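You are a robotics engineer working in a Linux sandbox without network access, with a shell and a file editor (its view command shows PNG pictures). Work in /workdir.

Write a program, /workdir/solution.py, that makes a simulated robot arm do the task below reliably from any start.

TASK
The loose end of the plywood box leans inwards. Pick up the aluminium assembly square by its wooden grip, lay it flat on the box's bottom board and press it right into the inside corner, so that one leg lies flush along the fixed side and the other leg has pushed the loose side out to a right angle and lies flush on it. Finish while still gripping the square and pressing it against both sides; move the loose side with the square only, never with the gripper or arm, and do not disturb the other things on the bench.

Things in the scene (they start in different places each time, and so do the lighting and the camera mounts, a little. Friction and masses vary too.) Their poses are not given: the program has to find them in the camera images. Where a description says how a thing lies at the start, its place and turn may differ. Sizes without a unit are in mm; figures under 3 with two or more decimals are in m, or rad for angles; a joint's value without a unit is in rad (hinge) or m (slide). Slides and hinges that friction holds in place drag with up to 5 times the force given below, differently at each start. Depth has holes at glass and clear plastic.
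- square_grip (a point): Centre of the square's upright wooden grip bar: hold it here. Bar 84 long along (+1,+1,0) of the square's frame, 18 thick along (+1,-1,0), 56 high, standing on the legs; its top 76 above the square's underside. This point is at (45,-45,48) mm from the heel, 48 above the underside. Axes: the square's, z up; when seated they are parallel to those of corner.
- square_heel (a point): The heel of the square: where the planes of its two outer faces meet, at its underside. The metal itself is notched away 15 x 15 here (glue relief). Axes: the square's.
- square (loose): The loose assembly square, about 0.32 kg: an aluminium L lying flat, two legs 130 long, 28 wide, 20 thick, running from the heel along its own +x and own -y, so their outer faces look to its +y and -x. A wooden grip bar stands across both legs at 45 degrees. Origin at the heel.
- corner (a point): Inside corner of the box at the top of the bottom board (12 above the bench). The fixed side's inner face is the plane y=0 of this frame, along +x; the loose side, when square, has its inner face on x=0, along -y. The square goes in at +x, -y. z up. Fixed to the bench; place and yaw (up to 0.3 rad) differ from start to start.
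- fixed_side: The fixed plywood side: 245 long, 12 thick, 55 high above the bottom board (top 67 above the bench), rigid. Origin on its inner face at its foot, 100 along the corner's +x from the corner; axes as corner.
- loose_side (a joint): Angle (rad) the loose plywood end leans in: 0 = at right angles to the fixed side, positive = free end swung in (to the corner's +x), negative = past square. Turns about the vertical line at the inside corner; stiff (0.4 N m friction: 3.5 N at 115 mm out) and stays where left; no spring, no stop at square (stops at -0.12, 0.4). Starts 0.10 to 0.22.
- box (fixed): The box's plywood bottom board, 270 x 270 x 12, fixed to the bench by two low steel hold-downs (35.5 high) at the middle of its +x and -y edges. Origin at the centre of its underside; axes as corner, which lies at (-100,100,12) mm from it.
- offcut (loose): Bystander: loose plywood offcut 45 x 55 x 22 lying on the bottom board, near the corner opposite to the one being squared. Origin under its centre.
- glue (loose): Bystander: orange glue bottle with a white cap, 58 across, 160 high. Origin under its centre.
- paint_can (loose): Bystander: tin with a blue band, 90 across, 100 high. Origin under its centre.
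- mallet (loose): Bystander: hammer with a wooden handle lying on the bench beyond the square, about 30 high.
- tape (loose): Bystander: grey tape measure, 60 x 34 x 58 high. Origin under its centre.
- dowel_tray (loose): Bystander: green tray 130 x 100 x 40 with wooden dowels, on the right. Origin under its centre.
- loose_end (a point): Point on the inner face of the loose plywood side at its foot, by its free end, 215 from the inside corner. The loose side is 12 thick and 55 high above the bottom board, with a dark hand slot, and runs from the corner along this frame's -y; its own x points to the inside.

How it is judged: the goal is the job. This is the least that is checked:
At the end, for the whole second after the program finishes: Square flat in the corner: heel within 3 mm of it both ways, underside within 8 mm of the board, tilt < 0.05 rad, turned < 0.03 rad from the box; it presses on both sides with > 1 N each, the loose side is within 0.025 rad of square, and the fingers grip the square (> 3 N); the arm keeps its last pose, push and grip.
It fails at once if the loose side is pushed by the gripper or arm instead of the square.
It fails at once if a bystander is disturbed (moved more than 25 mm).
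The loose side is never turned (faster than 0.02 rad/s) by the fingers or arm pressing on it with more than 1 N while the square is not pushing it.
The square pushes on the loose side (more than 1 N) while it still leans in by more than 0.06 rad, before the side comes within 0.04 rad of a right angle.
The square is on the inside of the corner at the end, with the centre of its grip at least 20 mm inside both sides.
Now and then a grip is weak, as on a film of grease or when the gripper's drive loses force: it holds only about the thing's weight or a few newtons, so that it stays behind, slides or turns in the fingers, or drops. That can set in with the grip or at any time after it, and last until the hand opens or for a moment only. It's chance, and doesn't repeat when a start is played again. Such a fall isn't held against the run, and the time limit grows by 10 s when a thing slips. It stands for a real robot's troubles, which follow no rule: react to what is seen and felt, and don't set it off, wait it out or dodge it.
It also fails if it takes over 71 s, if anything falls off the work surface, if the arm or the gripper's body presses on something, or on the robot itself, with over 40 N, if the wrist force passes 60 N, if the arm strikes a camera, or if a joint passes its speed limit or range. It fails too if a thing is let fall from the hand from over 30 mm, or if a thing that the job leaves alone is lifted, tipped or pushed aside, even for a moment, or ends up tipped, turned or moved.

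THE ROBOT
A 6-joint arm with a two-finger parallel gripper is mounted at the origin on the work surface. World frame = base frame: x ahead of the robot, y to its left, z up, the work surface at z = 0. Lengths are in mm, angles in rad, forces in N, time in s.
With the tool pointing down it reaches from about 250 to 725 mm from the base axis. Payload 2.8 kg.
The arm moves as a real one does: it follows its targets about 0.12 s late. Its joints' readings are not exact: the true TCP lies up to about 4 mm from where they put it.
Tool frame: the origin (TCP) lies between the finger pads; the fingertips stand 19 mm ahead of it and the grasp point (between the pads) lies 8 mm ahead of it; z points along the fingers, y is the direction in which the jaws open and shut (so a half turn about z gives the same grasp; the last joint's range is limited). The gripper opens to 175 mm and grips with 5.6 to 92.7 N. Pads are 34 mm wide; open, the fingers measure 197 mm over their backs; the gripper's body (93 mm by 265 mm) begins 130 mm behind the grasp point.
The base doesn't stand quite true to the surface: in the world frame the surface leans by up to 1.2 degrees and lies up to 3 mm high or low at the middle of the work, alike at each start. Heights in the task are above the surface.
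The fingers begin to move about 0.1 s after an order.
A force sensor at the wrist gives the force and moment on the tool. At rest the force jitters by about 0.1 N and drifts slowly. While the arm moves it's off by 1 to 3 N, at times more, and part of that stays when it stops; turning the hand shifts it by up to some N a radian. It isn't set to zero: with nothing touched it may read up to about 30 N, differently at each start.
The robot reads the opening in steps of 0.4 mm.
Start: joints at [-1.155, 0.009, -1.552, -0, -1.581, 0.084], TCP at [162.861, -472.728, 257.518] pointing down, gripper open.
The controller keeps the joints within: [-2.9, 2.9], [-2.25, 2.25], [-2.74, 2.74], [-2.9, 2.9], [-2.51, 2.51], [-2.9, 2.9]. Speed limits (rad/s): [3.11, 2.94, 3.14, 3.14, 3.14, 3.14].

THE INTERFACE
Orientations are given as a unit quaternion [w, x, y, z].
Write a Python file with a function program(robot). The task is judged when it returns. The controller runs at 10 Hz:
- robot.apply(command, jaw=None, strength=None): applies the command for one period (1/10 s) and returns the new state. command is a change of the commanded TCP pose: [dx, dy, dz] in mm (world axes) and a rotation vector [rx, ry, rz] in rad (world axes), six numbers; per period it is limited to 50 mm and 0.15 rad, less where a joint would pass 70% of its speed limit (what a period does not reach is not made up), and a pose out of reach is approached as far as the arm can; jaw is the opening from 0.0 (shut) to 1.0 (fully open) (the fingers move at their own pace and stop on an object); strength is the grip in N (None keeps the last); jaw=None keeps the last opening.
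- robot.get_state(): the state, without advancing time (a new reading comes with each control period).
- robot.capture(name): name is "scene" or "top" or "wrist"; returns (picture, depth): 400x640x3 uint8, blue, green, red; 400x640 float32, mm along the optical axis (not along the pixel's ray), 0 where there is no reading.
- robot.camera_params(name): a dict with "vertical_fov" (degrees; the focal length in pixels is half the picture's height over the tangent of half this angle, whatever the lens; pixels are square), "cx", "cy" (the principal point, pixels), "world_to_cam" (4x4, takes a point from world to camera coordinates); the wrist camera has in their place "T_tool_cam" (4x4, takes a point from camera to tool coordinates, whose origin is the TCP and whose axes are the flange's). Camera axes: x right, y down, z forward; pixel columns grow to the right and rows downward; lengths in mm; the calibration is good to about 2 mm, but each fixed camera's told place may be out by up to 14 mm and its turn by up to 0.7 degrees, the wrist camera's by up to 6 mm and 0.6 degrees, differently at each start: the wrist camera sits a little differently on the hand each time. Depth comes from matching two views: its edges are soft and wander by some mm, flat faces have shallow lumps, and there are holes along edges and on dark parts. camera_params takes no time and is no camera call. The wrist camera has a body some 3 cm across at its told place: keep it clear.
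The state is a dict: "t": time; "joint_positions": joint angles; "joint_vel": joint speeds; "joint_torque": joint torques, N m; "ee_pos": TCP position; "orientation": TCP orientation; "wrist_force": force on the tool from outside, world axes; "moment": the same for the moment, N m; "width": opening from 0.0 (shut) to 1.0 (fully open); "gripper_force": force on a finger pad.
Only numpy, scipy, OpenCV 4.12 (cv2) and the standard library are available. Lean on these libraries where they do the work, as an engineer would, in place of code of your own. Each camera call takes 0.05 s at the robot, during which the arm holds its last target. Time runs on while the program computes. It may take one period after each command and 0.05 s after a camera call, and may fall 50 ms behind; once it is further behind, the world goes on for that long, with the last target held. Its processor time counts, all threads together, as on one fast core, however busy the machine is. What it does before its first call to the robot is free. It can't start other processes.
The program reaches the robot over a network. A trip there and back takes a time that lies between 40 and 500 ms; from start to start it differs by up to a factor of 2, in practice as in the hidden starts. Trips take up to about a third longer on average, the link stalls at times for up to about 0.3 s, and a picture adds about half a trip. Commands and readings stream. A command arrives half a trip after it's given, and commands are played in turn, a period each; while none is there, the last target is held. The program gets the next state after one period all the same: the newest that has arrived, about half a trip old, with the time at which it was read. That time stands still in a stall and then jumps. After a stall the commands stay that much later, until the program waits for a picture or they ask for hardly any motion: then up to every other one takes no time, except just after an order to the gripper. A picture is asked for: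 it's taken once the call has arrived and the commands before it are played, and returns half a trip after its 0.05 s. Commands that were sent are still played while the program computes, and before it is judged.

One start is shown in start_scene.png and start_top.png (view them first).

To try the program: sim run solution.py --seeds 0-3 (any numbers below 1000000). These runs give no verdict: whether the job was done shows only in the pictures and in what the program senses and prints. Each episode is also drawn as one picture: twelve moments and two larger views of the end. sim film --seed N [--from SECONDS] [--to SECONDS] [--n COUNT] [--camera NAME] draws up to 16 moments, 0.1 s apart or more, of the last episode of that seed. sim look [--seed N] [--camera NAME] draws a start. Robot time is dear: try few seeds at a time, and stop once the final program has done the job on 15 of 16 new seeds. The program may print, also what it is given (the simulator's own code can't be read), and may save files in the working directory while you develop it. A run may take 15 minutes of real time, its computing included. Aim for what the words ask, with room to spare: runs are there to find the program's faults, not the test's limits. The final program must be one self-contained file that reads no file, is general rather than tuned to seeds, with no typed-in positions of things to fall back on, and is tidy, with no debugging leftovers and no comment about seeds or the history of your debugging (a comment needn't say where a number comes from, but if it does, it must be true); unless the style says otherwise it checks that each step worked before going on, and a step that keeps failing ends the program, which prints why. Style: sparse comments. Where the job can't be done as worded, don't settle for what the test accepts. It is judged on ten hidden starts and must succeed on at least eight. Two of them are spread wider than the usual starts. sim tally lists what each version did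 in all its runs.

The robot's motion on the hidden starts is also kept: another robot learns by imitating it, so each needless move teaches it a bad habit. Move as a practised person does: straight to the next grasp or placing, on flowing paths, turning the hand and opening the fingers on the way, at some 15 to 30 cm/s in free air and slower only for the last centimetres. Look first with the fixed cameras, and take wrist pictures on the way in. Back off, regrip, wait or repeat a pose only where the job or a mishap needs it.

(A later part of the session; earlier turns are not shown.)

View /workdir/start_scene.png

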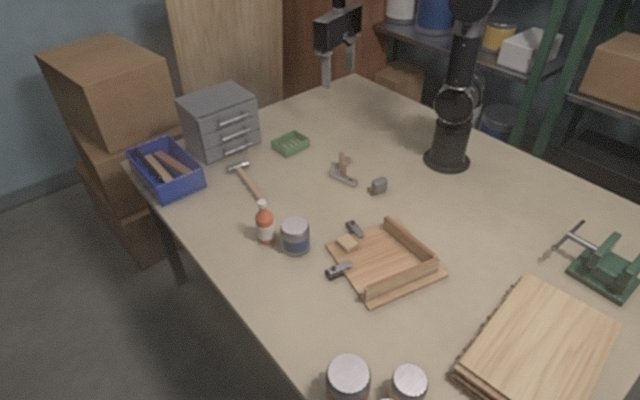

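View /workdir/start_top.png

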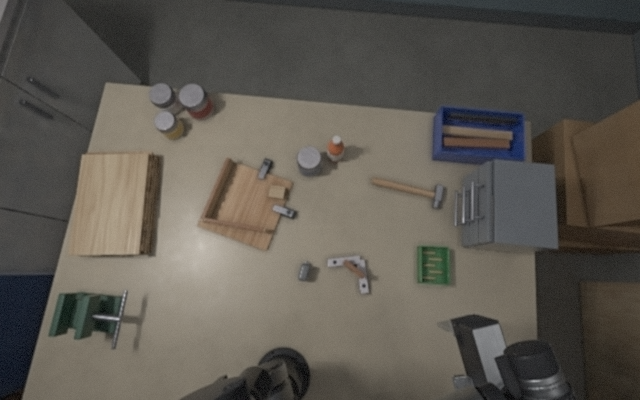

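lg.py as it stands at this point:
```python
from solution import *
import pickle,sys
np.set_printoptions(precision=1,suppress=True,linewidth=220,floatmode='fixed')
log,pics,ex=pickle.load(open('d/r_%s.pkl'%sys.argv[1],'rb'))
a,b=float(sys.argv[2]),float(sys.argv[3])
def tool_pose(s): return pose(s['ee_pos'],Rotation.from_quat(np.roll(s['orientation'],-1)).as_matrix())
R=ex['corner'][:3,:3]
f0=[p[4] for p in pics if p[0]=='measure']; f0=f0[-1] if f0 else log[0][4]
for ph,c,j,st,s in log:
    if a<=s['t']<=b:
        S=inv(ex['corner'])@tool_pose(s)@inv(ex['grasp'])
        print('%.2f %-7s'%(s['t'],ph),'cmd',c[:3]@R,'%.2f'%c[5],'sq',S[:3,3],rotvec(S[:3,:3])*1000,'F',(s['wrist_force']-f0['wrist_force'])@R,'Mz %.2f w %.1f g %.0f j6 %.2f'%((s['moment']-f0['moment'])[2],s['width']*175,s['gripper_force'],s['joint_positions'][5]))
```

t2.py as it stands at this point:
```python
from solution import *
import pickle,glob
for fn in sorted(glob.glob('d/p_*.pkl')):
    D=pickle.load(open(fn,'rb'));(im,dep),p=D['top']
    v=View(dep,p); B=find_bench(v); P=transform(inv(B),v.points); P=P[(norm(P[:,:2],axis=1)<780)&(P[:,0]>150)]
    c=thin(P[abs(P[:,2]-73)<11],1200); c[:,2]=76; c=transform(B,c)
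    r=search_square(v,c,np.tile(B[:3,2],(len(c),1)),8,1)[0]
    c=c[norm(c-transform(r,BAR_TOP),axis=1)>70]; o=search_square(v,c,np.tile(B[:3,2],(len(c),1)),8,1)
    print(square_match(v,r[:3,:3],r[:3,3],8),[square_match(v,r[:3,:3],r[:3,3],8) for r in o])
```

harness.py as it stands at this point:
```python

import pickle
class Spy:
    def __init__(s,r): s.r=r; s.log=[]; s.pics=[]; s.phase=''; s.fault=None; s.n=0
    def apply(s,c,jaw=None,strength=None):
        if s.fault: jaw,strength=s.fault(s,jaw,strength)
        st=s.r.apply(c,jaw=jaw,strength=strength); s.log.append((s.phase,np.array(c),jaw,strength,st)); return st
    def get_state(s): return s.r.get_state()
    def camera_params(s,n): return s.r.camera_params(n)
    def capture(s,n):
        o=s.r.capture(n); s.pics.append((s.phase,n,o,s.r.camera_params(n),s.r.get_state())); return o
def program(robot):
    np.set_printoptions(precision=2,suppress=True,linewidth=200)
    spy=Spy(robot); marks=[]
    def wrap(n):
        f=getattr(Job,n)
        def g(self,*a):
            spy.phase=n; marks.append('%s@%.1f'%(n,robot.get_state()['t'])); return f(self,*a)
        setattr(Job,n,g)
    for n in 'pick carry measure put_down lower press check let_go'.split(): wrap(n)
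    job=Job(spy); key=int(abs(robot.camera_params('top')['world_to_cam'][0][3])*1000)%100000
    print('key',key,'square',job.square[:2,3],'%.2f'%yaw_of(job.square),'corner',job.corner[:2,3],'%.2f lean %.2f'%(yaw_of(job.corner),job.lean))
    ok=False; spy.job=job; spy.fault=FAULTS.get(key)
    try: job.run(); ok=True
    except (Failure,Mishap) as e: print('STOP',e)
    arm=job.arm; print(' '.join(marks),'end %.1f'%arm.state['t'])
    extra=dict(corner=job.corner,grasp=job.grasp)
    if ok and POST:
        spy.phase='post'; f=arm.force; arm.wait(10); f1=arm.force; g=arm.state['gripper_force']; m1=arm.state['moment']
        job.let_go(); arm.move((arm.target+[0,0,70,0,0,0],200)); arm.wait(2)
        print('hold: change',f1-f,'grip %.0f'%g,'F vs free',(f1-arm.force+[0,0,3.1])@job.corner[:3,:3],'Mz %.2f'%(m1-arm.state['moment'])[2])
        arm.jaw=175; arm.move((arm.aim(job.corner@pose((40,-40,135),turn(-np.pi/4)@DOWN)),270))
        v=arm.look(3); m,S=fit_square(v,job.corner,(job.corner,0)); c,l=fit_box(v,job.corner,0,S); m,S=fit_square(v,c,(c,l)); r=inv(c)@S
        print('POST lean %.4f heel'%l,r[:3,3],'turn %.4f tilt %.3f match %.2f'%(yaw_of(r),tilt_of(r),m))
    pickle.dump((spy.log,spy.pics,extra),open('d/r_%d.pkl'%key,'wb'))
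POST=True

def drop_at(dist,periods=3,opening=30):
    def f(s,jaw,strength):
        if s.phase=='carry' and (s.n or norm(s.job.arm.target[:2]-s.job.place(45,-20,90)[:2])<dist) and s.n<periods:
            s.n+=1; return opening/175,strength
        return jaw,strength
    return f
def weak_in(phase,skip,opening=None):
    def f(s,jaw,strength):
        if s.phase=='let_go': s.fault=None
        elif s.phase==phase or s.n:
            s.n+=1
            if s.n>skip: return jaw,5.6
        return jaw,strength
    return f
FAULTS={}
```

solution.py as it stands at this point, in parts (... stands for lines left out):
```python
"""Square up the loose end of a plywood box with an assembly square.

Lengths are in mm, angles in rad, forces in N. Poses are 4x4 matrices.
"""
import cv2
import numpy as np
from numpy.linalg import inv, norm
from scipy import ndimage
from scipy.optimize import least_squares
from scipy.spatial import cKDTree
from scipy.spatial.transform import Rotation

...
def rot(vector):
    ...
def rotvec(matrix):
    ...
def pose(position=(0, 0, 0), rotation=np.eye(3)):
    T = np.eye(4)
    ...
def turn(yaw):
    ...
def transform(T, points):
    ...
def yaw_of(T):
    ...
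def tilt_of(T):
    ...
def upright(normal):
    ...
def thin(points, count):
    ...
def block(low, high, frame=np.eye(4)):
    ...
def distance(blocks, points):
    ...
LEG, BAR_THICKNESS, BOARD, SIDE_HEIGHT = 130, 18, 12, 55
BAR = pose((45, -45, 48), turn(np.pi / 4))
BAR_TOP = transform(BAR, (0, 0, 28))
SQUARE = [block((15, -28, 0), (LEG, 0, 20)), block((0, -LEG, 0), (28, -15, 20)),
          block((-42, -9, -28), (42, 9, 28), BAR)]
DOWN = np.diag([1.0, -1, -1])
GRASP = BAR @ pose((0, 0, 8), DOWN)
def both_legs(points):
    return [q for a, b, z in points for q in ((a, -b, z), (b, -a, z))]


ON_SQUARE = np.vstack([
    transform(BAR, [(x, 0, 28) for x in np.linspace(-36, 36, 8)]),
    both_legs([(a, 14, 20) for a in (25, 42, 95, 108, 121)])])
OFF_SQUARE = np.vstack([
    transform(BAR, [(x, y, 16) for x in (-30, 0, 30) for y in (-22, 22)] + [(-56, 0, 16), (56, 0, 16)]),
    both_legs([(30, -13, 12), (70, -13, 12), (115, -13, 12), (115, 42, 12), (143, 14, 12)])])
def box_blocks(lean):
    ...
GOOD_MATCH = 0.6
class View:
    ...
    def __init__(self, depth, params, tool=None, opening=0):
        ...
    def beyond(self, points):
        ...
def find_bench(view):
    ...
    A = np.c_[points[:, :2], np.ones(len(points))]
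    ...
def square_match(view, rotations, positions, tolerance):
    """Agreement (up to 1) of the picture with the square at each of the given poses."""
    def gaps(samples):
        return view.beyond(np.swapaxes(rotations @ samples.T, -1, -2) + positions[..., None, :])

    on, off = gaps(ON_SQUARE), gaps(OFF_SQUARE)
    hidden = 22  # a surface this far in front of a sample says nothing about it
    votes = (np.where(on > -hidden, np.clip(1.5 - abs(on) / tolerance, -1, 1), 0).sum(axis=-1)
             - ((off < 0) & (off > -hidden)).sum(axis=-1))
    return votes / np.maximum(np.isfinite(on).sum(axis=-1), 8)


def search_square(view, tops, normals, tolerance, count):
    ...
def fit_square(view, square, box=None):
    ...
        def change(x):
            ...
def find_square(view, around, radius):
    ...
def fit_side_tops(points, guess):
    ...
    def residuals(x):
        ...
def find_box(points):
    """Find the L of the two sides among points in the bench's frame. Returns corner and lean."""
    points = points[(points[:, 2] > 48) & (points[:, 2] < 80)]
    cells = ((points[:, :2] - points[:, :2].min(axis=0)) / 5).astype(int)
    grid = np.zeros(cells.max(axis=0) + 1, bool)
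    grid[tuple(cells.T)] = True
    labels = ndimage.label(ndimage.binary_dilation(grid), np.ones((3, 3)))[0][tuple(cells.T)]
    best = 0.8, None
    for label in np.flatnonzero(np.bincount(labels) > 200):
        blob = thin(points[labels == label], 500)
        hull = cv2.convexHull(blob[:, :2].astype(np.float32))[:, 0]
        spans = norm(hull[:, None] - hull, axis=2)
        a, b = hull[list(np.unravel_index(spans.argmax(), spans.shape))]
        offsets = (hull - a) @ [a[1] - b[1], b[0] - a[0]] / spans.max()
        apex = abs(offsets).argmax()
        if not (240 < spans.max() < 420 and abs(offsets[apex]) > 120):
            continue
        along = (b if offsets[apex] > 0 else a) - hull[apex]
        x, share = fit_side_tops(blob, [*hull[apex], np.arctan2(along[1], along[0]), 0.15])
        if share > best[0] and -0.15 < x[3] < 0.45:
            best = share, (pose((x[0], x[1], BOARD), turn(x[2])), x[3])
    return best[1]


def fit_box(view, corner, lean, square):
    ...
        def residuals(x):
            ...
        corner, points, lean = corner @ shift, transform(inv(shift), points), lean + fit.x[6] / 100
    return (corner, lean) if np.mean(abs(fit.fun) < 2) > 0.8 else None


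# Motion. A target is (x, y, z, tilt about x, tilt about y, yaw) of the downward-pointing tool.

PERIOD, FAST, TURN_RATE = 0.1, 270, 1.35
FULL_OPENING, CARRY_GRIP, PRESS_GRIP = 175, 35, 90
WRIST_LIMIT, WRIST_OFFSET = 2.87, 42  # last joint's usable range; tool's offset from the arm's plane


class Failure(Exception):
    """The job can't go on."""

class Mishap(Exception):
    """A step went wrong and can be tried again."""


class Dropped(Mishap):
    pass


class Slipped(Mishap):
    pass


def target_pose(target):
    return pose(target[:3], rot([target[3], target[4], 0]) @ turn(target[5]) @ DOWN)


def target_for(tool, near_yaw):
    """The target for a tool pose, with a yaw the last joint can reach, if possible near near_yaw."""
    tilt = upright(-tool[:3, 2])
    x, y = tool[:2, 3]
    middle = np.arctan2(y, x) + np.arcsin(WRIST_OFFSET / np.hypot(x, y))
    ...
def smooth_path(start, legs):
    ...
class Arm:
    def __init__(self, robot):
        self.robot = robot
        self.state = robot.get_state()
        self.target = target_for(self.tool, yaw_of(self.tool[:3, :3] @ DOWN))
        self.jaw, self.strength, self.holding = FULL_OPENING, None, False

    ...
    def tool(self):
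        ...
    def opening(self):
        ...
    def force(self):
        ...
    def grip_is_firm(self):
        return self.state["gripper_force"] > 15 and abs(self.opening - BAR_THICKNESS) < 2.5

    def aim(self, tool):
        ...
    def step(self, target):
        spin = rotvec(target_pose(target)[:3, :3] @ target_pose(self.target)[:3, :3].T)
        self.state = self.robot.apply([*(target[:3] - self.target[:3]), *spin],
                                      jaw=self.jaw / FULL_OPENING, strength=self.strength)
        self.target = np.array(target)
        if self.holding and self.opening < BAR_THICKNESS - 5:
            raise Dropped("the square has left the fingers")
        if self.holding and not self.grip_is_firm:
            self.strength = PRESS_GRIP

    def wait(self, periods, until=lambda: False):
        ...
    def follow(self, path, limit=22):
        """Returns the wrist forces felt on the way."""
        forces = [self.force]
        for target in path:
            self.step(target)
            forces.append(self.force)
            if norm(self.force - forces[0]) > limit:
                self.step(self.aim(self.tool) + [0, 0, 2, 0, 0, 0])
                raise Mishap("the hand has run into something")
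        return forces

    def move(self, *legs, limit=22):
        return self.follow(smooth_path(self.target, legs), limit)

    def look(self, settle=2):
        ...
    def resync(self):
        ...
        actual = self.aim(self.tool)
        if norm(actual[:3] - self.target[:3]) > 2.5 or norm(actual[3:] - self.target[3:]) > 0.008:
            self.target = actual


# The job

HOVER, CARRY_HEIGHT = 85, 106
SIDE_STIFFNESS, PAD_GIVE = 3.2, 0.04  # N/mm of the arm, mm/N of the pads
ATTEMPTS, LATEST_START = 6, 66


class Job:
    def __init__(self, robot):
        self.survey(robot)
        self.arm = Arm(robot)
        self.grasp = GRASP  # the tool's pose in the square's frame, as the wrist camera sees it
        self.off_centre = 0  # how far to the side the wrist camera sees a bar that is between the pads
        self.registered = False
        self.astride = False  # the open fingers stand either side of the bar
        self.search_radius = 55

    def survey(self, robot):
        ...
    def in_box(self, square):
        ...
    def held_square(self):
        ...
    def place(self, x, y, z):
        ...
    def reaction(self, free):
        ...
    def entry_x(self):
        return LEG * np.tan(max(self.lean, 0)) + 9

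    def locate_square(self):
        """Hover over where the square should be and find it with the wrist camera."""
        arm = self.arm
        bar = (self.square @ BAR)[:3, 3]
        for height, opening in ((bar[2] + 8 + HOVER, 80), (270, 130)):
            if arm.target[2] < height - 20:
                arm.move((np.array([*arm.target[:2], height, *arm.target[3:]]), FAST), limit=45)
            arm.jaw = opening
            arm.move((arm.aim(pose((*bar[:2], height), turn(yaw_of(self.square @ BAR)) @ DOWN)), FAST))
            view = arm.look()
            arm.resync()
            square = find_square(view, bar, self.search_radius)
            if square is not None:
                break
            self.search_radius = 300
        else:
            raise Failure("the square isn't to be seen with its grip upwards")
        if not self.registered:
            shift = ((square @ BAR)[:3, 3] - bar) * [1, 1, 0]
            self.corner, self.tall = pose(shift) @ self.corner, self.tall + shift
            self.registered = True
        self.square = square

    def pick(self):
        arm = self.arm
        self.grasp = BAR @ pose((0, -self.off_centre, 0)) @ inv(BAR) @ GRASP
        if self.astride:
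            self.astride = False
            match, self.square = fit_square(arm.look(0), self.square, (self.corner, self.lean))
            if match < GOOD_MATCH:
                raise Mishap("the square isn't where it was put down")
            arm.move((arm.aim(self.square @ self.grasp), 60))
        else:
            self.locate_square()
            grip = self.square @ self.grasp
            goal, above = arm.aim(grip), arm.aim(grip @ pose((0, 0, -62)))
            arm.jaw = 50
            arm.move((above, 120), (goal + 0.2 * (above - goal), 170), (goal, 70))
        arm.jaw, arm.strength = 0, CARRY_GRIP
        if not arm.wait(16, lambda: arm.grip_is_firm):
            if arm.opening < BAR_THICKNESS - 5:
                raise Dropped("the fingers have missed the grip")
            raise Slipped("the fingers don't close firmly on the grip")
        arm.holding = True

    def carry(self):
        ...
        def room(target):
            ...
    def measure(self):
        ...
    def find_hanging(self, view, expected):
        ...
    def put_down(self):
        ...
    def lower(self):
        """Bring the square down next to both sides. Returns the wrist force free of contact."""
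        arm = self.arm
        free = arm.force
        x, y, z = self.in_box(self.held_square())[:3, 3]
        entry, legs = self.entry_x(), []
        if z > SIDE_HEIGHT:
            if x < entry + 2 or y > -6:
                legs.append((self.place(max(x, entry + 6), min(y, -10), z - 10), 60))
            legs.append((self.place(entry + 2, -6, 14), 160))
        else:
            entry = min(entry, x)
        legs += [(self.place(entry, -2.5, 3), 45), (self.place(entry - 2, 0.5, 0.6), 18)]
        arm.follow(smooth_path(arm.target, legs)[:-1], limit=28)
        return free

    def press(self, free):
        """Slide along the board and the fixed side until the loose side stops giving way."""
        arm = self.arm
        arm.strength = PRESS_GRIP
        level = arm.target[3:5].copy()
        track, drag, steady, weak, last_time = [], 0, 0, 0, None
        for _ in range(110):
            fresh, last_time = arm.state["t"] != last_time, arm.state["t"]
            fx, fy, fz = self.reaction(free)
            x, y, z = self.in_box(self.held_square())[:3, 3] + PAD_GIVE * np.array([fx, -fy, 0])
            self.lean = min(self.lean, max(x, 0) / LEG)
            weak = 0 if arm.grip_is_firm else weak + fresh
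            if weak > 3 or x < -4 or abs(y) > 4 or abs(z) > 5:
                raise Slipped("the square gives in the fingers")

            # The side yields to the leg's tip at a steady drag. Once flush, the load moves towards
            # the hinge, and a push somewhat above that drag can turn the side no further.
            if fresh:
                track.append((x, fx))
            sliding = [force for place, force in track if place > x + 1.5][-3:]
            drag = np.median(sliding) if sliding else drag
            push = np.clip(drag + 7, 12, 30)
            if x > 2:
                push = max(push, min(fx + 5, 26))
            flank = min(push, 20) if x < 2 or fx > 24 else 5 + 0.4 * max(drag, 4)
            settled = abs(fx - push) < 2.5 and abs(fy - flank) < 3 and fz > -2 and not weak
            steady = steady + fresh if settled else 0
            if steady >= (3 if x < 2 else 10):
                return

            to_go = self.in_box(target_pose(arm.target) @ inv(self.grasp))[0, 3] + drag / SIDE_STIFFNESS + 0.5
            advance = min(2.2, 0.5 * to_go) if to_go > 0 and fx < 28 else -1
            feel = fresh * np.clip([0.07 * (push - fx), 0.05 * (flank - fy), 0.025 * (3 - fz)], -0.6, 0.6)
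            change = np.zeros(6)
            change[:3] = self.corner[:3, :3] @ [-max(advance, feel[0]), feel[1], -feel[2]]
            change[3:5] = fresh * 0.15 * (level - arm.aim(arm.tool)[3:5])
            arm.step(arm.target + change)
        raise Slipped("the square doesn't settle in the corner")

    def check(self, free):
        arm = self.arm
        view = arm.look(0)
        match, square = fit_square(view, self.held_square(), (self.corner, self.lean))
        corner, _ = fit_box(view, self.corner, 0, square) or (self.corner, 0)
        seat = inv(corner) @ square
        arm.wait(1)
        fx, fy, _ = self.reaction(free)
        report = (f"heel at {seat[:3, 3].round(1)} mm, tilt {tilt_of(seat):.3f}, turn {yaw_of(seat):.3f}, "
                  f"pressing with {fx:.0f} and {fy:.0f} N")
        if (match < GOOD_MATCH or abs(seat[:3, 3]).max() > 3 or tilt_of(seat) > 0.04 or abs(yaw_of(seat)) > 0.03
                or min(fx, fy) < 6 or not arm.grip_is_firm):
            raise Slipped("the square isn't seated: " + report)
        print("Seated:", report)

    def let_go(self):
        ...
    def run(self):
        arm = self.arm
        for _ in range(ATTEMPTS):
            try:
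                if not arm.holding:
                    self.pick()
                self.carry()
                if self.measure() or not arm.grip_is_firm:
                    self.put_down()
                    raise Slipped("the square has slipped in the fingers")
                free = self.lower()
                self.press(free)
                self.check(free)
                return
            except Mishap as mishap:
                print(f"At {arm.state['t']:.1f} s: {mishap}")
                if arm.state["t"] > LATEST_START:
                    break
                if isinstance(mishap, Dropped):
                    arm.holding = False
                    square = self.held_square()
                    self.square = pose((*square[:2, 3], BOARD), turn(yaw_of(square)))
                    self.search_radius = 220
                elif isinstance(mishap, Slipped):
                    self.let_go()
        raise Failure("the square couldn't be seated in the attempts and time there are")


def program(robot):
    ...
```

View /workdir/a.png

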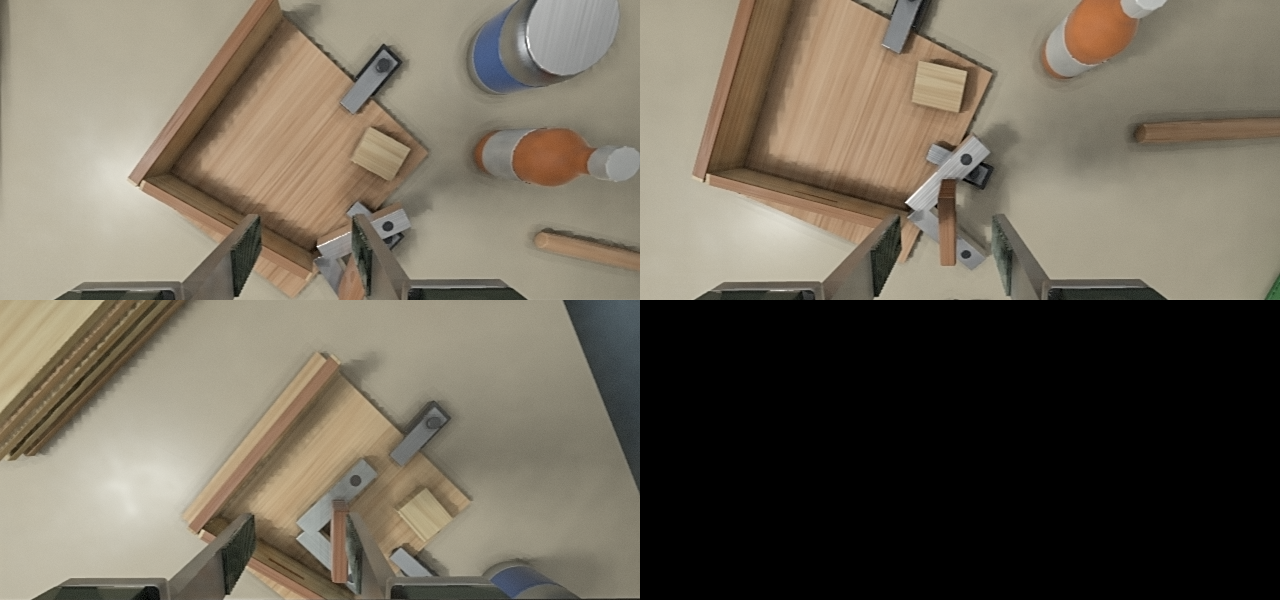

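```bash
cd /workdir; cat > t3.py <<'E'
from solution import *
import pickle,sys,glob
np.set_printoptions(precision=1,suppress=True,linewidth=220,floatmode='fixed')
def tool_pose(s): return pose(s['ee_pos'],Rotation.from_quat(np.roll(s['orientation'],-1)).as_matrix())
def d(T): return '%s %s'%(T[:3,3],rotvec(T[:3,:3])*1000)
for fn in sorted(glob.glob('d/r_*.pkl')):
    log,pics,ex=pickle.load(open(fn,'rb')); print(fn)
    for ph,n,(im,dep),p,s in pics:
        if ph in('measure','check'):
            v=View(dep,p,tool_pose(s),s['width']*175); C=ex['corner']
            m,S=fit_square(v,v.tool@inv(ex['grasp']),(C,0) if ph=='check' else None); b=fit_box(v,C,0 if ph=='check' else .15,S)
            print(' ',ph,'%.2f'%s['t'],'%.2f'%m,'hand',d(inv(v.tool@inv(GRASP)@BAR)@S@BAR),'box',d(inv(C)@b[0]),'%.3f'%b[1],'rel',d(inv(b[0])@S))
E
python3 t3.py; python3 lg.py 83061 14.7 18.3 | cut -c1-170
```

```text
d/r_25931.pkl
  measure 9.39 0.75 hand [ 1.3  0.4 -0.1] [-8.6 11.0 14.0] box [ 0.1 -0.3 -0.5] [-2.3  1.1  1.7] 0.207 rel [ 47.9 -21.0  97.8] [-19.0   1.1  -9.9]
  measure 15.67 0.75 hand [-0.2  0.5 -1.3] [-3.4  3.5 11.4] box [0.0 0.0 0.0] [ 0.2 -0.0 -0.1] 0.202 rel [ 51.7 -23.0   6.5] [-6.9  0.5 13.4]
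  check 20.65 0.75 hand [-0.1  0.6 -1.4] [-4.6 -1.0 10.4] box [1.4 0.8 0.2] [0.3 1.0 2.1] -0.038 rel [-1.3 -0.6 -0.0] [ 0.6 -5.4  8.7]
d/r_34705.pkl
  measure 11.69 1.00 hand [ 1.4 -1.2 -1.0] [-1.0 -1.4  6.2] box [-0.0  0.1 -0.0] [-0.0 -0.4 -0.4] 0.131 rel [ 51.1 -22.6  94.8] [-1.9  4.9 -6.3]
  check 16.25 1.00 hand [ 1.6 -0.6 -1.0] [-4.4 -2.0 -3.1] box [-1.1  1.0  0.9] [2.3 0.1 0.5] 0.003 rel [-0.1 -0.1 -0.4] [-6.5 -4.2 -3.6]
d/r_54512.pkl
  measure 13.18 0.88 hand [-0.1  4.6 -1.0] [-5.1  8.9 12.8] box [-0.1  0.1  0.0] [ 0.8  0.1 -0.5] 0.164 rel [ 50.9 -21.0  91.0] [-16.3   6.9  -3.4]
  check 17.54 0.75 hand [-0.1  4.2 -1.2] [-4.7  6.4 11.9] box [0.4 1.3 0.5] [ 1.9  0.0 -3.6] 0.004 rel [-0.3 -1.6  0.3] [-0.7 -5.2 13.6]
d/r_83061.pkl
  measure 17.19 0.88 hand [-1.2 -1.5 -1.2] [ 0.8  5.9 16.7] box [ 0.1 -0.0  0.1] [-0.2  0.1  0.2] 0.160 rel [ 43.6 -29.3  89.3] [-15.5  -0.5  -2.4]
  check 22.23 0.88 hand [-0.9 -0.4 -4.9] [-0.5  7.9  1.4] box [ 0.4  0.2 -0.8] [-0.4  0.1 -2.8] 0.001 rel [-0.5 -0.3 -0.1] [-4.7 -0.6  2.2]
d/r_94212.pkl
  measure 7.89 0.88 hand [ 0.5  0.6 -0.8] [0.4 5.0 8.8] box [-0.2 -0.4 -0.2] [-0.5 -0.5 -1.5] 0.204 rel [ 48.2 -28.4  89.5] [-10.9   4.2 -14.6]
  measure 13.83 0.88 hand [-0.1  0.5 -0.8] [-1.4  2.1 16.2] box [-0.1  0.1 -0.0] [ 0.2 -0.3  0.3] 0.105 rel [19.6 -7.0  7.3] [-2.0 -0.2 13.3]
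  check 16.88 0.88 hand [ 0.1  0.7 -0.8] [-2.2  1.1  3.5] box [0.5 0.2 0.0] [0.7 0.1 0.9] 0.007 rel [-0.6 -0.3 -0.2] [-3.5 -5.5  2.2]
14.70 pick    cmd [0.0 0.0 0.0] 0.00 sq [  38.8 -200.4    5.8] [ 101.0 -180.6 -336.8] F [0.0 1.2 2.2] Mz 0.13 w 49.9 g 0 j6 -0.01
14.80 pick    cmd [0.0 0.0 0.0] 0.00 sq [  39.2 -200.1    5.4] [ 101.3 -181.7 -336.0] F [0.0 1.0 2.8] Mz 0.14 w 49.9 g 0 j6 -0.01
14.90 pick    cmd [0.0 0.0 0.0] 0.00 sq [  39.3 -199.9    5.4] [ 101.5 -182.2 -335.6] F [0.0 0.8 2.9] Mz 0.13 w 39.8 g 0 j6 -0.01
15.00 pick    cmd [0.0 0.0 0.0] 0.00 sq [  39.3 -199.9    5.3] [ 101.4 -182.3 -335.4] F [-0.2 -1.5  4.5] Mz 0.30 w 17.9 g 31 j6 -0.01
15.10 carry   cmd [-0.0  0.0  1.7] 0.00 sq [  39.3 -199.9    5.3] [ 101.3 -182.3 -335.3] F [-0.4  1.2  4.7] Mz 0.13 w 17.9 g 35 j6 -0.01
15.20 carry   cmd [-0.0  0.1  6.7] 0.00 sq [  39.3 -199.9    5.2] [ 101.2 -182.3 -335.3] F [-1.4  0.9  7.2] Mz 0.15 w 17.9 g 35 j6 -0.01
15.29 carry   cmd [-0.0  0.2 13.3] 0.00 sq [  39.3 -199.9    5.2] [ 101.2 -182.3 -335.3] F [-1.5  1.1  7.7] Mz 0.15 w 17.9 g 35 j6 -0.01
15.40 carry   cmd [-0.1  0.2 18.3] 0.00 sq [  39.2 -199.9    5.1] [ 101.1 -182.2 -335.3] F [0.1 1.6 7.0] Mz 0.15 w 17.9 g 35 j6 -0.01
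15.50 carry   cmd [ 0.2  1.7 18.9] 0.00 sq [  37.6 -200.4    7.6] [  98.9 -178.7 -335.2] F [ 2.6  6.5 -2.9] Mz 0.76 w 17.9 g 35 j6 -0.01
15.60 carry   cmd [ 1.1  6.9 14.9] 0.01 sq [  36.1 -201.1   18.3] [  96.2 -175.1 -335.4] F [ 0.1 -0.0 -2.1] Mz 0.13 w 17.9 g 35 j6 -0.01
15.70 carry   cmd [ 2.6 15.0  8.6] 0.02 sq [  36.5 -200.6   35.4] [  96.6 -176.0 -335.6] F [-0.0  0.8 -0.7] Mz 0.13 w 17.9 g 35 j6 -0.01
15.80 carry   cmd [ 3.9 22.3  3.0] 0.04 sq [  37.6 -199.2   54.5] [  96.7 -177.0 -333.9] F [-0.3  0.5 -0.0] Mz 0.11 w 17.9 g 35 j6 -0.01
15.90 carry   cmd [ 4.5 25.9  0.2] 0.04 sq [  38.4 -193.7   71.8] [  94.7 -174.7 -324.9] F [-0.1 -0.6  0.2] Mz 0.07 w 17.9 g 35 j6 -0.01
16.00 carry   cmd [ 4.7 26.6 -0.3] 0.05 sq [  39.8 -182.1   84.6] [  88.0 -167.5 -304.5] F [-0.8 -1.2  2.2] Mz 0.08 w 17.9 g 35 j6 -0.01
16.10 carry   cmd [ 4.7 26.6 -0.3] 0.05 sq [  40.4 -163.8   89.9] [  74.6 -149.8 -271.8] F [ 0.4 -0.7  0.4] Mz 0.08 w 17.9 g 35 j6 -0.01
16.20 carry   cmd [ 4.4 25.2 -0.3] 0.04 sq [  40.7 -141.3   90.5] [  57.6 -125.5 -231.5] F [-0.4 -0.7 -1.2] Mz 0.08 w 17.9 g 35 j6 -0.01
16.30 carry   cmd [ 3.5 20.2 -0.3] 0.03 sq [  41.2 -117.4   89.7] [  39.4  -99.5 -186.4] F [ 0.5 -0.6 -0.8] Mz 0.08 w 17.9 g 35 j6 -0.02
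16.40 carry   cmd [ 2.1 12.1 -0.2] 0.02 sq [ 42.6 -94.2  89.1] [  20.6  -74.7 -140.7] F [-1.4 -1.0  0.5] Mz 0.06 w 17.9 g 35 j6 -0.04
16.50 carry   cmd [ 0.8  4.6 -0.1] 0.01 sq [ 43.8 -71.2  88.7] [  5.8 -49.7 -97.7] F [0.4 1.5 0.5] Mz 0.04 w 17.9 g 35 j6 -0.05
16.60 carry   cmd [ 0.1  0.8 -0.0] 0.00 sq [ 44.7 -51.4  88.1] [ -5.4 -27.6 -61.6] F [ 0.1  1.5 -0.1] Mz 0.03 w 17.9 g 35 j6 -0.07
16.70 measure cmd [0.0 0.0 0.0] 0.00 sq [ 45.1 -38.1  87.1] [-13.0 -11.9 -37.0] F [-0.5  2.8 -0.4] Mz 0.01 w 17.9 g 35 j6 -0.08
16.80 measure cmd [0.0 0.0 0.0] 0.00 sq [ 45.0 -31.6  86.8] [-17.0  -3.5 -24.2] F [ 0.7  1.6 -0.5] Mz 0.01 w 17.9 g 35 j6 -0.09
17.35 lower   cmd [-0.2  0.4 -1.3] 0.00 sq [ 44.5 -28.4  89.1] [-15.2   1.0 -18.9] F [-0.1 -0.3 -0.7] Mz 0.00 w 17.9 g 35 j6 -0.09
17.45 lower   cmd [-0.7  1.5 -5.1] 0.00 sq [ 44.4 -28.3  88.9] [-15.4   1.4 -18.8] F [-0.1 -0.5 -0.3] Mz -0.01 w 17.9 g 35 j6 -0.09
17.55 lower   cmd [ -1.5   3.0 -10.1] 0.00 sq [ 44.4 -28.3  88.7] [-15.5   1.6 -19.0] F [-0.1 -0.5 -0.6] Mz -0.00 w 17.9 g 35 j6 -0.09
17.65 lower   cmd [ -2.1   4.1 -13.9] 0.00 sq [ 44.1 -28.1  88.4] [-15.7   1.9 -18.3] F [-0.1 -0.5 -0.7] Mz 0.00 w 17.9 g 35 j6 -0.09
17.75 lower   cmd [ -2.2   4.4 -15.1] 0.00 sq [ 44.0 -26.3  85.6] [-13.7   0.6 -16.5] F [-0.0 -0.1  1.4] Mz -0.00 w 17.9 g 35 j6 -0.09
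17.84 lower   cmd [ -2.1   4.1 -14.0] 0.00 sq [ 42.9 -23.8  77.4] [-11.5  -0.0 -14.5] F [0.4 0.3 1.2] Mz -0.01 w 17.9 g 35 j6 -0.09
17.95 lower   cmd [ -1.7   3.3 -11.2] 0.00 sq [ 40.2 -20.2  63.0] [ -9.5   0.7 -11.3] F [-0.8  1.5  1.4] Mz 0.00 w 17.9 g 35 j6 -0.09
18.05 lower   cmd [-1.2  2.3 -7.5] 0.00 sq [ 37.5 -16.1  47.8] [-7.0  1.1 -7.8] F [-0.8 -0.1  0.1] Mz -0.00 w 17.9 g 35 j6 -0.08
18.15 lower   cmd [-0.9  1.6 -4.4] 0.00 sq [ 35.0 -12.1  33.4] [-4.5  1.2 -4.3] F [-1.1 -0.3 -1.3] Mz -0.01 w 17.9 g 35 j6 -0.08
18.25 lower   cmd [-0.8  1.3 -2.6] 0.00 sq [33.0 -8.6 21.4] [-2.3  1.0 -1.7] F [-0.8 -0.8 -1.7] Mz -0.01 w 17.9 g 35 j6 -0.08
```

```bash
cd /workdir; python3 - <<'E'
s=open('solution.py').read()
def rep(a,b):
    global s
    assert s.count(a)==1,a
    s=s.replace(a,b)
def between(a,b): return s[s.index(a):s.index(b)]
rep("import cv2\n","from collections import deque\n\nimport cv2\n")
rep("(25, 42, 95, 108, 121)","(25, 42, 88, 96, 104, 112, 121)")
rep("np.isfinite(on).sum(axis=-1), 8)","np.isfinite(on).sum(axis=-1), 7)")
rep(between("    points = points[(points[:, 2] > 48) & (points[:, 2] < 80)]","    best = 0.8, None"),'''    points = points[points[:, 2] > 48]
    cells = tuple(((points[:, :2] - points[:, :2].min(axis=0)) / 5).astype(int).T)
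    grid = np.zeros([c.max() + 1 for c in cells], np.uint8)
    grid[cells] = 1
    grid = cv2.dilate(grid, np.ones((3, 3), np.uint8))
    bulky = cv2.dilate(cv2.erode(grid, np.ones((13, 13), np.uint8)), np.ones((19, 19), np.uint8))
    labels = ndimage.label(grid > bulky, np.ones((3, 3)))[0][cells]
    points, labels = (a[(labels > 0) & (points[:, 2] < 80)] for a in (points, labels))
''')
rep("175, 35, 90","175, 22, 90")
rep('''self.jaw, self.strength, self.holding = FULL_OPENING, None, False
''','''self.jaw, self.strength, self.holding = FULL_OPENING, CARRY_GRIP, False
        self.recent_strengths = deque([CARRY_GRIP], maxlen=12)
''')
rep('''        return self.state["gripper_force"] > 15 and abs(self.opening - BAR_THICKNESS) < 2.5''',
'''        return (self.state["gripper_force"] > 0.8 * min(self.recent_strengths)
                and abs(self.opening - BAR_THICKNESS) < 2.5)''')
rep('''        self.target = np.array(target)
''','''        self.target = np.array(target)
        self.recent_strengths.append(self.strength)
''')
rep('''        """Returns the wrist forces felt on the way."""
        forces = [self.force]
''','''        free = self.force
''')
rep('''            forces.append(self.force)
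            if norm(self.force - forces[0]) > limit:''','''            if norm(self.force - free) > limit:''')
rep("        return forces\n","")
rep("        return self.follow(smooth","        self.follow(smooth")
rep("        self.registered = False\n","        self.seen_before = False\n")
rep("        self.search_radius = 55\n","")
rep("                    self.search_radius = 220\n","")
rep("HOVER, CARRY_HEIGHT = 85, 106","CARRY_HEIGHT = 106")
rep(between("        bar = (self.square @ BAR)[:3, 3]\n","    def pick"),'''        bar = self.square @ BAR
        heading = turn(yaw_of(bar))
        # Hand's height, its offset along the bar, opening, and search radius
        first = (185, -40, 120, 220) if self.seen_before else (140, 0, 80, 55)
        for height, offset, opening, radius in (first, (280, -40, 140, 300)):
            if arm.target[2] < 125:
                arm.move((np.array([*arm.target[:2], 150, *arm.target[3:]]), FAST), limit=45)
            arm.jaw = opening
            arm.move((arm.aim(pose((*bar[:2, 3], height), heading) @ pose((offset, 0, 0), DOWN)), FAST))
            view = arm.look()
            arm.resync()
            square = find_square(view, bar[:3, 3], radius)
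            if square is not None:
                break
        else:
            raise Failure("the square isn't to be seen with its grip upwards")
        if not self.seen_before:  # most of the top camera's error is the same for everything
            shift = (square @ BAR - bar)[:3, 3] * [1, 1, 0]
            self.corner, self.tall = pose(shift) @ self.corner, self.tall + shift
        self.square, self.seen_before = square, True

''')
rep('''            arm.jaw = 50
            arm.move((above, 120),''','''            askew = norm(rotvec((inv(grip) @ target_pose(goal))[:3, :3]))  # closing turns the square by this
            arm.jaw = 45 + 40 * askew
            arm.move((above, 150),''')
rep('''        arm.jaw, arm.strength = 0, CARRY_GRIP
''','''        arm.jaw = 0
''')
rep('''        arm = self.arm
        self.grasp = BAR @ pose((0, -self''','''        arm = self.arm
        arm.strength = CARRY_GRIP
        self.grasp = BAR @ pose((0, -self''')
rep("np.tan(max(self.lean, 0)) + 9","np.tan(max(self.lean, 0)) + 11")
rep('''        free = arm.force
        x, y, z = self.in_box(self.held_square())[:3, 3]
''','''        arm.strength = CARRY_GRIP  # light, so that an early landing gives in the fingers
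        free = arm.force
        x, y, z = self.in_box(self.held_square())[:3, 3]
''')
rep('''        arm.follow(smooth_path(arm.target, legs)[:-1], limit=28)
''','''        try:
            arm.follow(smooth_path(arm.target, legs)[:-1])
        except Bumped:
            if self.in_box(self.held_square())[2, 3] > 25:
                raise
            raise Slipped("the square has landed early") from None
''')
rep("self.place(entry - 2, 0.5, 0.6)","self.place(entry - 2, 0.3, 0.2)")
rep('''raise Mishap("the hand has run''','''raise Bumped("the hand has run''')
rep('''class Slipped(Mishap):
    pass
''','''class Slipped(Mishap):
    pass


class Bumped(Mishap):
    pass
''')
rep('''        arm.strength = PRESS_GRIP
        level''','''        level''')
rep('''gives in the fingers")
''','''gives in the fingers")
            if (z < 1.2 or fz > 1.5) and fz < 12 or fx > 6:
                arm.strength = PRESS_GRIP
''')
rep('''            settled = abs(fx - push) < 2.5 and abs(fy - flank) < 3 and fz > -2 and not weak
''','''            wanted = np.array([push, flank, 3])
            felt = np.array([fx, fy, fz])
            lacking = felt.clip(wanted, wanted + [6, 5 if x < 2 else 1, 2]) - felt
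            settled = (abs(lacking) < [1.5, 2.5, 5]).all() and not weak
''')
rep("advance = min(2.2, 0.5 * to_go) if to_go > 0 and fx < 28 else -1","pace = 2.2 if arm.strength == PRESS_GRIP else 1.2\n            advance = min(pace, 0.5 * to_go) if to_go > 0 and fx < 28 else -1")
rep("np.clip([0.07 * (push - fx), 0.05 * (flank - fy), 0.025 * (3 - fz)], -0.6, 0.6)","np.clip(lacking * [0.06, 0.05, 0.025], -0.6, 0.6)")
rep('''        view = arm.look(0)
        match, square = fit_square(view, self.held_square(), (self.corner, self.lean))
        corner, _ = fit_box(view, self.corner, 0, square) or (self.corner, 0)
        seat = inv(corner) @ square
''','''        view = arm.look(0)
        match, square = fit_square(view, self.held_square(), (self.corner, self.lean))
        seat = self.in_box(square)
''')
open('solution.py','w').write(s)
E
cat > t2.py <<'E'
from solution import *
import pickle,glob
for fn in sorted(glob.glob('d/p_*.pkl')):
    D=pickle.load(open(fn,'rb'))
    class R:
        capture=lambda s,n:D[n][0]
        camera_params=lambda s,n:D[n][1]
    j=Job.__new__(Job); j.survey(R()); print(j.corner[:2,3],yaw_of(j.corner),j.lean,j.square[:2,3],yaw_of(j.square))
E
python3 t2.py
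cat >> harness.py <<'E'
def set_limit(v):
    def f(s,jaw,strength): return jaw,strength
    f.limit=v; return f
E
sed -i "s/spy.fault=FAULTS.get(key)/spy.fault=FAULTS.get(key); globals()['WRIST_LIMIT']=getattr(spy.fault,'limit',WRIST_LIMIT)/" harness.py
(cat solution.py harness.py; echo "FAULTS={32804:drop_at(330),25931:set_limit(2.35)}") > dev.py; sim run dev.py --seeds 4-7
```

```text
[446.40229206 344.86153123] -0.2536133473464254 0.19060189453030163 [ 416.05586807 -205.12463086] 1.570783640226486
[435.80549542 314.54570831] -0.14644956743046095 0.11739917014611473 [ 594.29541502 -301.46826976] 1.8849489719409545
[557.14791694 335.74110857] -0.24755189583776505 0.13043063703038735 [ 458.43115008 -125.92372676] 0.7854209071119389
[504.54496664 342.28080007] 0.27080858089242826 0.16217936911643424 [ 616.73226035 -108.17837044] -1.7278999420280667
[536.89480304 298.4880634 ] -0.290981797791873 0.1520822525113838 [559.7164786  -57.11530641] -0.6283322544496639
[482.93211971 386.6347368 ] 0.03928537400178492 0.19322823458458857 [524.30881756 -79.36477568] -0.47123912131009055
seed 4: ran (21.1 s, 0.34 s of it while the program computed)
  peaks (forces smoothed over 0.04 s; joint_speed as a share of its limit): {'wrist_N': 25.87, 'joint_speed': 0.5}
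  printed:
    key 25931 square [ 416.06 -205.12] 1.57 corner [446.4  344.86] -0.25 lean 0.19
    Seated: heel at [0.3 0.3 0.4] mm, tilt 0.008, turn 0.005, pressing with 21 and 14 N
    pick@0.4 carry@5.7 measure@8.3 lower@9.0 press@10.4 check@13.6 end 14.1
    hold: change [0.12 0.04 0.01] grip 90 F vs free [ 20.78 -15.4   -0.21] Mz -0.46
    POST lean -0.0001 heel [-0.52 -0.62 -0.11] turn 0.0066 tilt 0.000 match 0.90
seed 5: ran (24.55 s, 0.59 s of it while the program computed)
  peaks (forces smoothed over 0.04 s; joint_speed as a share of its limit): {'wrist_N': 22.37, 'joint_speed': 0.49}
  printed:
    key 32804 square [ 594.3  -301.47] 1.88 corner [435.81 314.55] -0.15 lean 0.12
    At 8.0 s: the square has left the fingers
    Seated: heel at [-1.2  1.   0.5] mm, tilt 0.007, turn 0.006, pressing with 17 and 15 N
    pick@0.4 carry@5.8 pick@8.0 carry@11.3 measure@13.3 lower@13.8 press@15.2 check@17.6 end 17.9
    hold: change [0.12 0.04 0.01] grip 90 F vs free [ 16.48 -14.35   1.76] Mz 0.54
    POST lean -0.0019 heel [-0.33  0.25 -0.  ] turn -0.0041 tilt 0.002 match 0.90
seed 6: ran (20.4 s, 0.28 s of it while the program computed)
  peaks (forces smoothed over 0.04 s; joint_speed as a share of its limit): {'wrist_N': 22.16, 'joint_speed': 0.43}
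  printed:
    key 19324 square [ 363.33 -338.66] 1.41 corner [359.55 409.44] -0.07 lean 0.19
    Seated: heel at [-1.3  0.3 -0.2] mm, tilt 0.007, turn 0.010, pressing with 16 and 15 N
    pick@0.4 carry@5.6 measure@8.9 lower@9.4 press@10.7 check@13.3 end 13.7
    hold: change [0.08 0.03 0.18] grip 90 F vs free [ 15.72 -14.99   2.69] Mz -0.10
    POST lean -0.0053 heel [-0.69  0.09 -0.51] turn 0.0019 tilt 0.006 match 0.91
seed 7: ran (21.41 s, 0.34 s of it while the program computed)
  peaks (forces smoothed over 0.04 s; joint_speed as a share of its limit): {'wrist_N': 24.43, 'joint_speed': 0.56}
  printed:
    key 42298 square [ 407.87 -369.21] 1.88 corner [544.78 269.86] -0.17 lean 0.21
    Seated: heel at [-0.4  0.8  0.3] mm, tilt 0.006, turn 0.007, pressing with 19 and 15 N
    pick@0.4 carry@4.7 measure@8.7 lower@9.3 press@10.6 check@14.0 end 14.5
    hold: change [-0.03 -0.1  -0.17] grip 90 F vs free [ 18.21 -14.18  -1.5 ] Mz -0.39
    POST lean 0.0011 heel [-0.89  0.16 -0.12] turn 0.0059 tilt 0.000 match 1.00
seed 4 drawn, picture: /workdir/pics/film_19_4.png
seed 5 drawn, picture: /workdir/pics/film_19_5.png
seed 6 drawn, picture: /workdir/pics/film_19_6.png
seed 7 drawn, picture: /workdir/pics/film_19_7.png
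4 run
```

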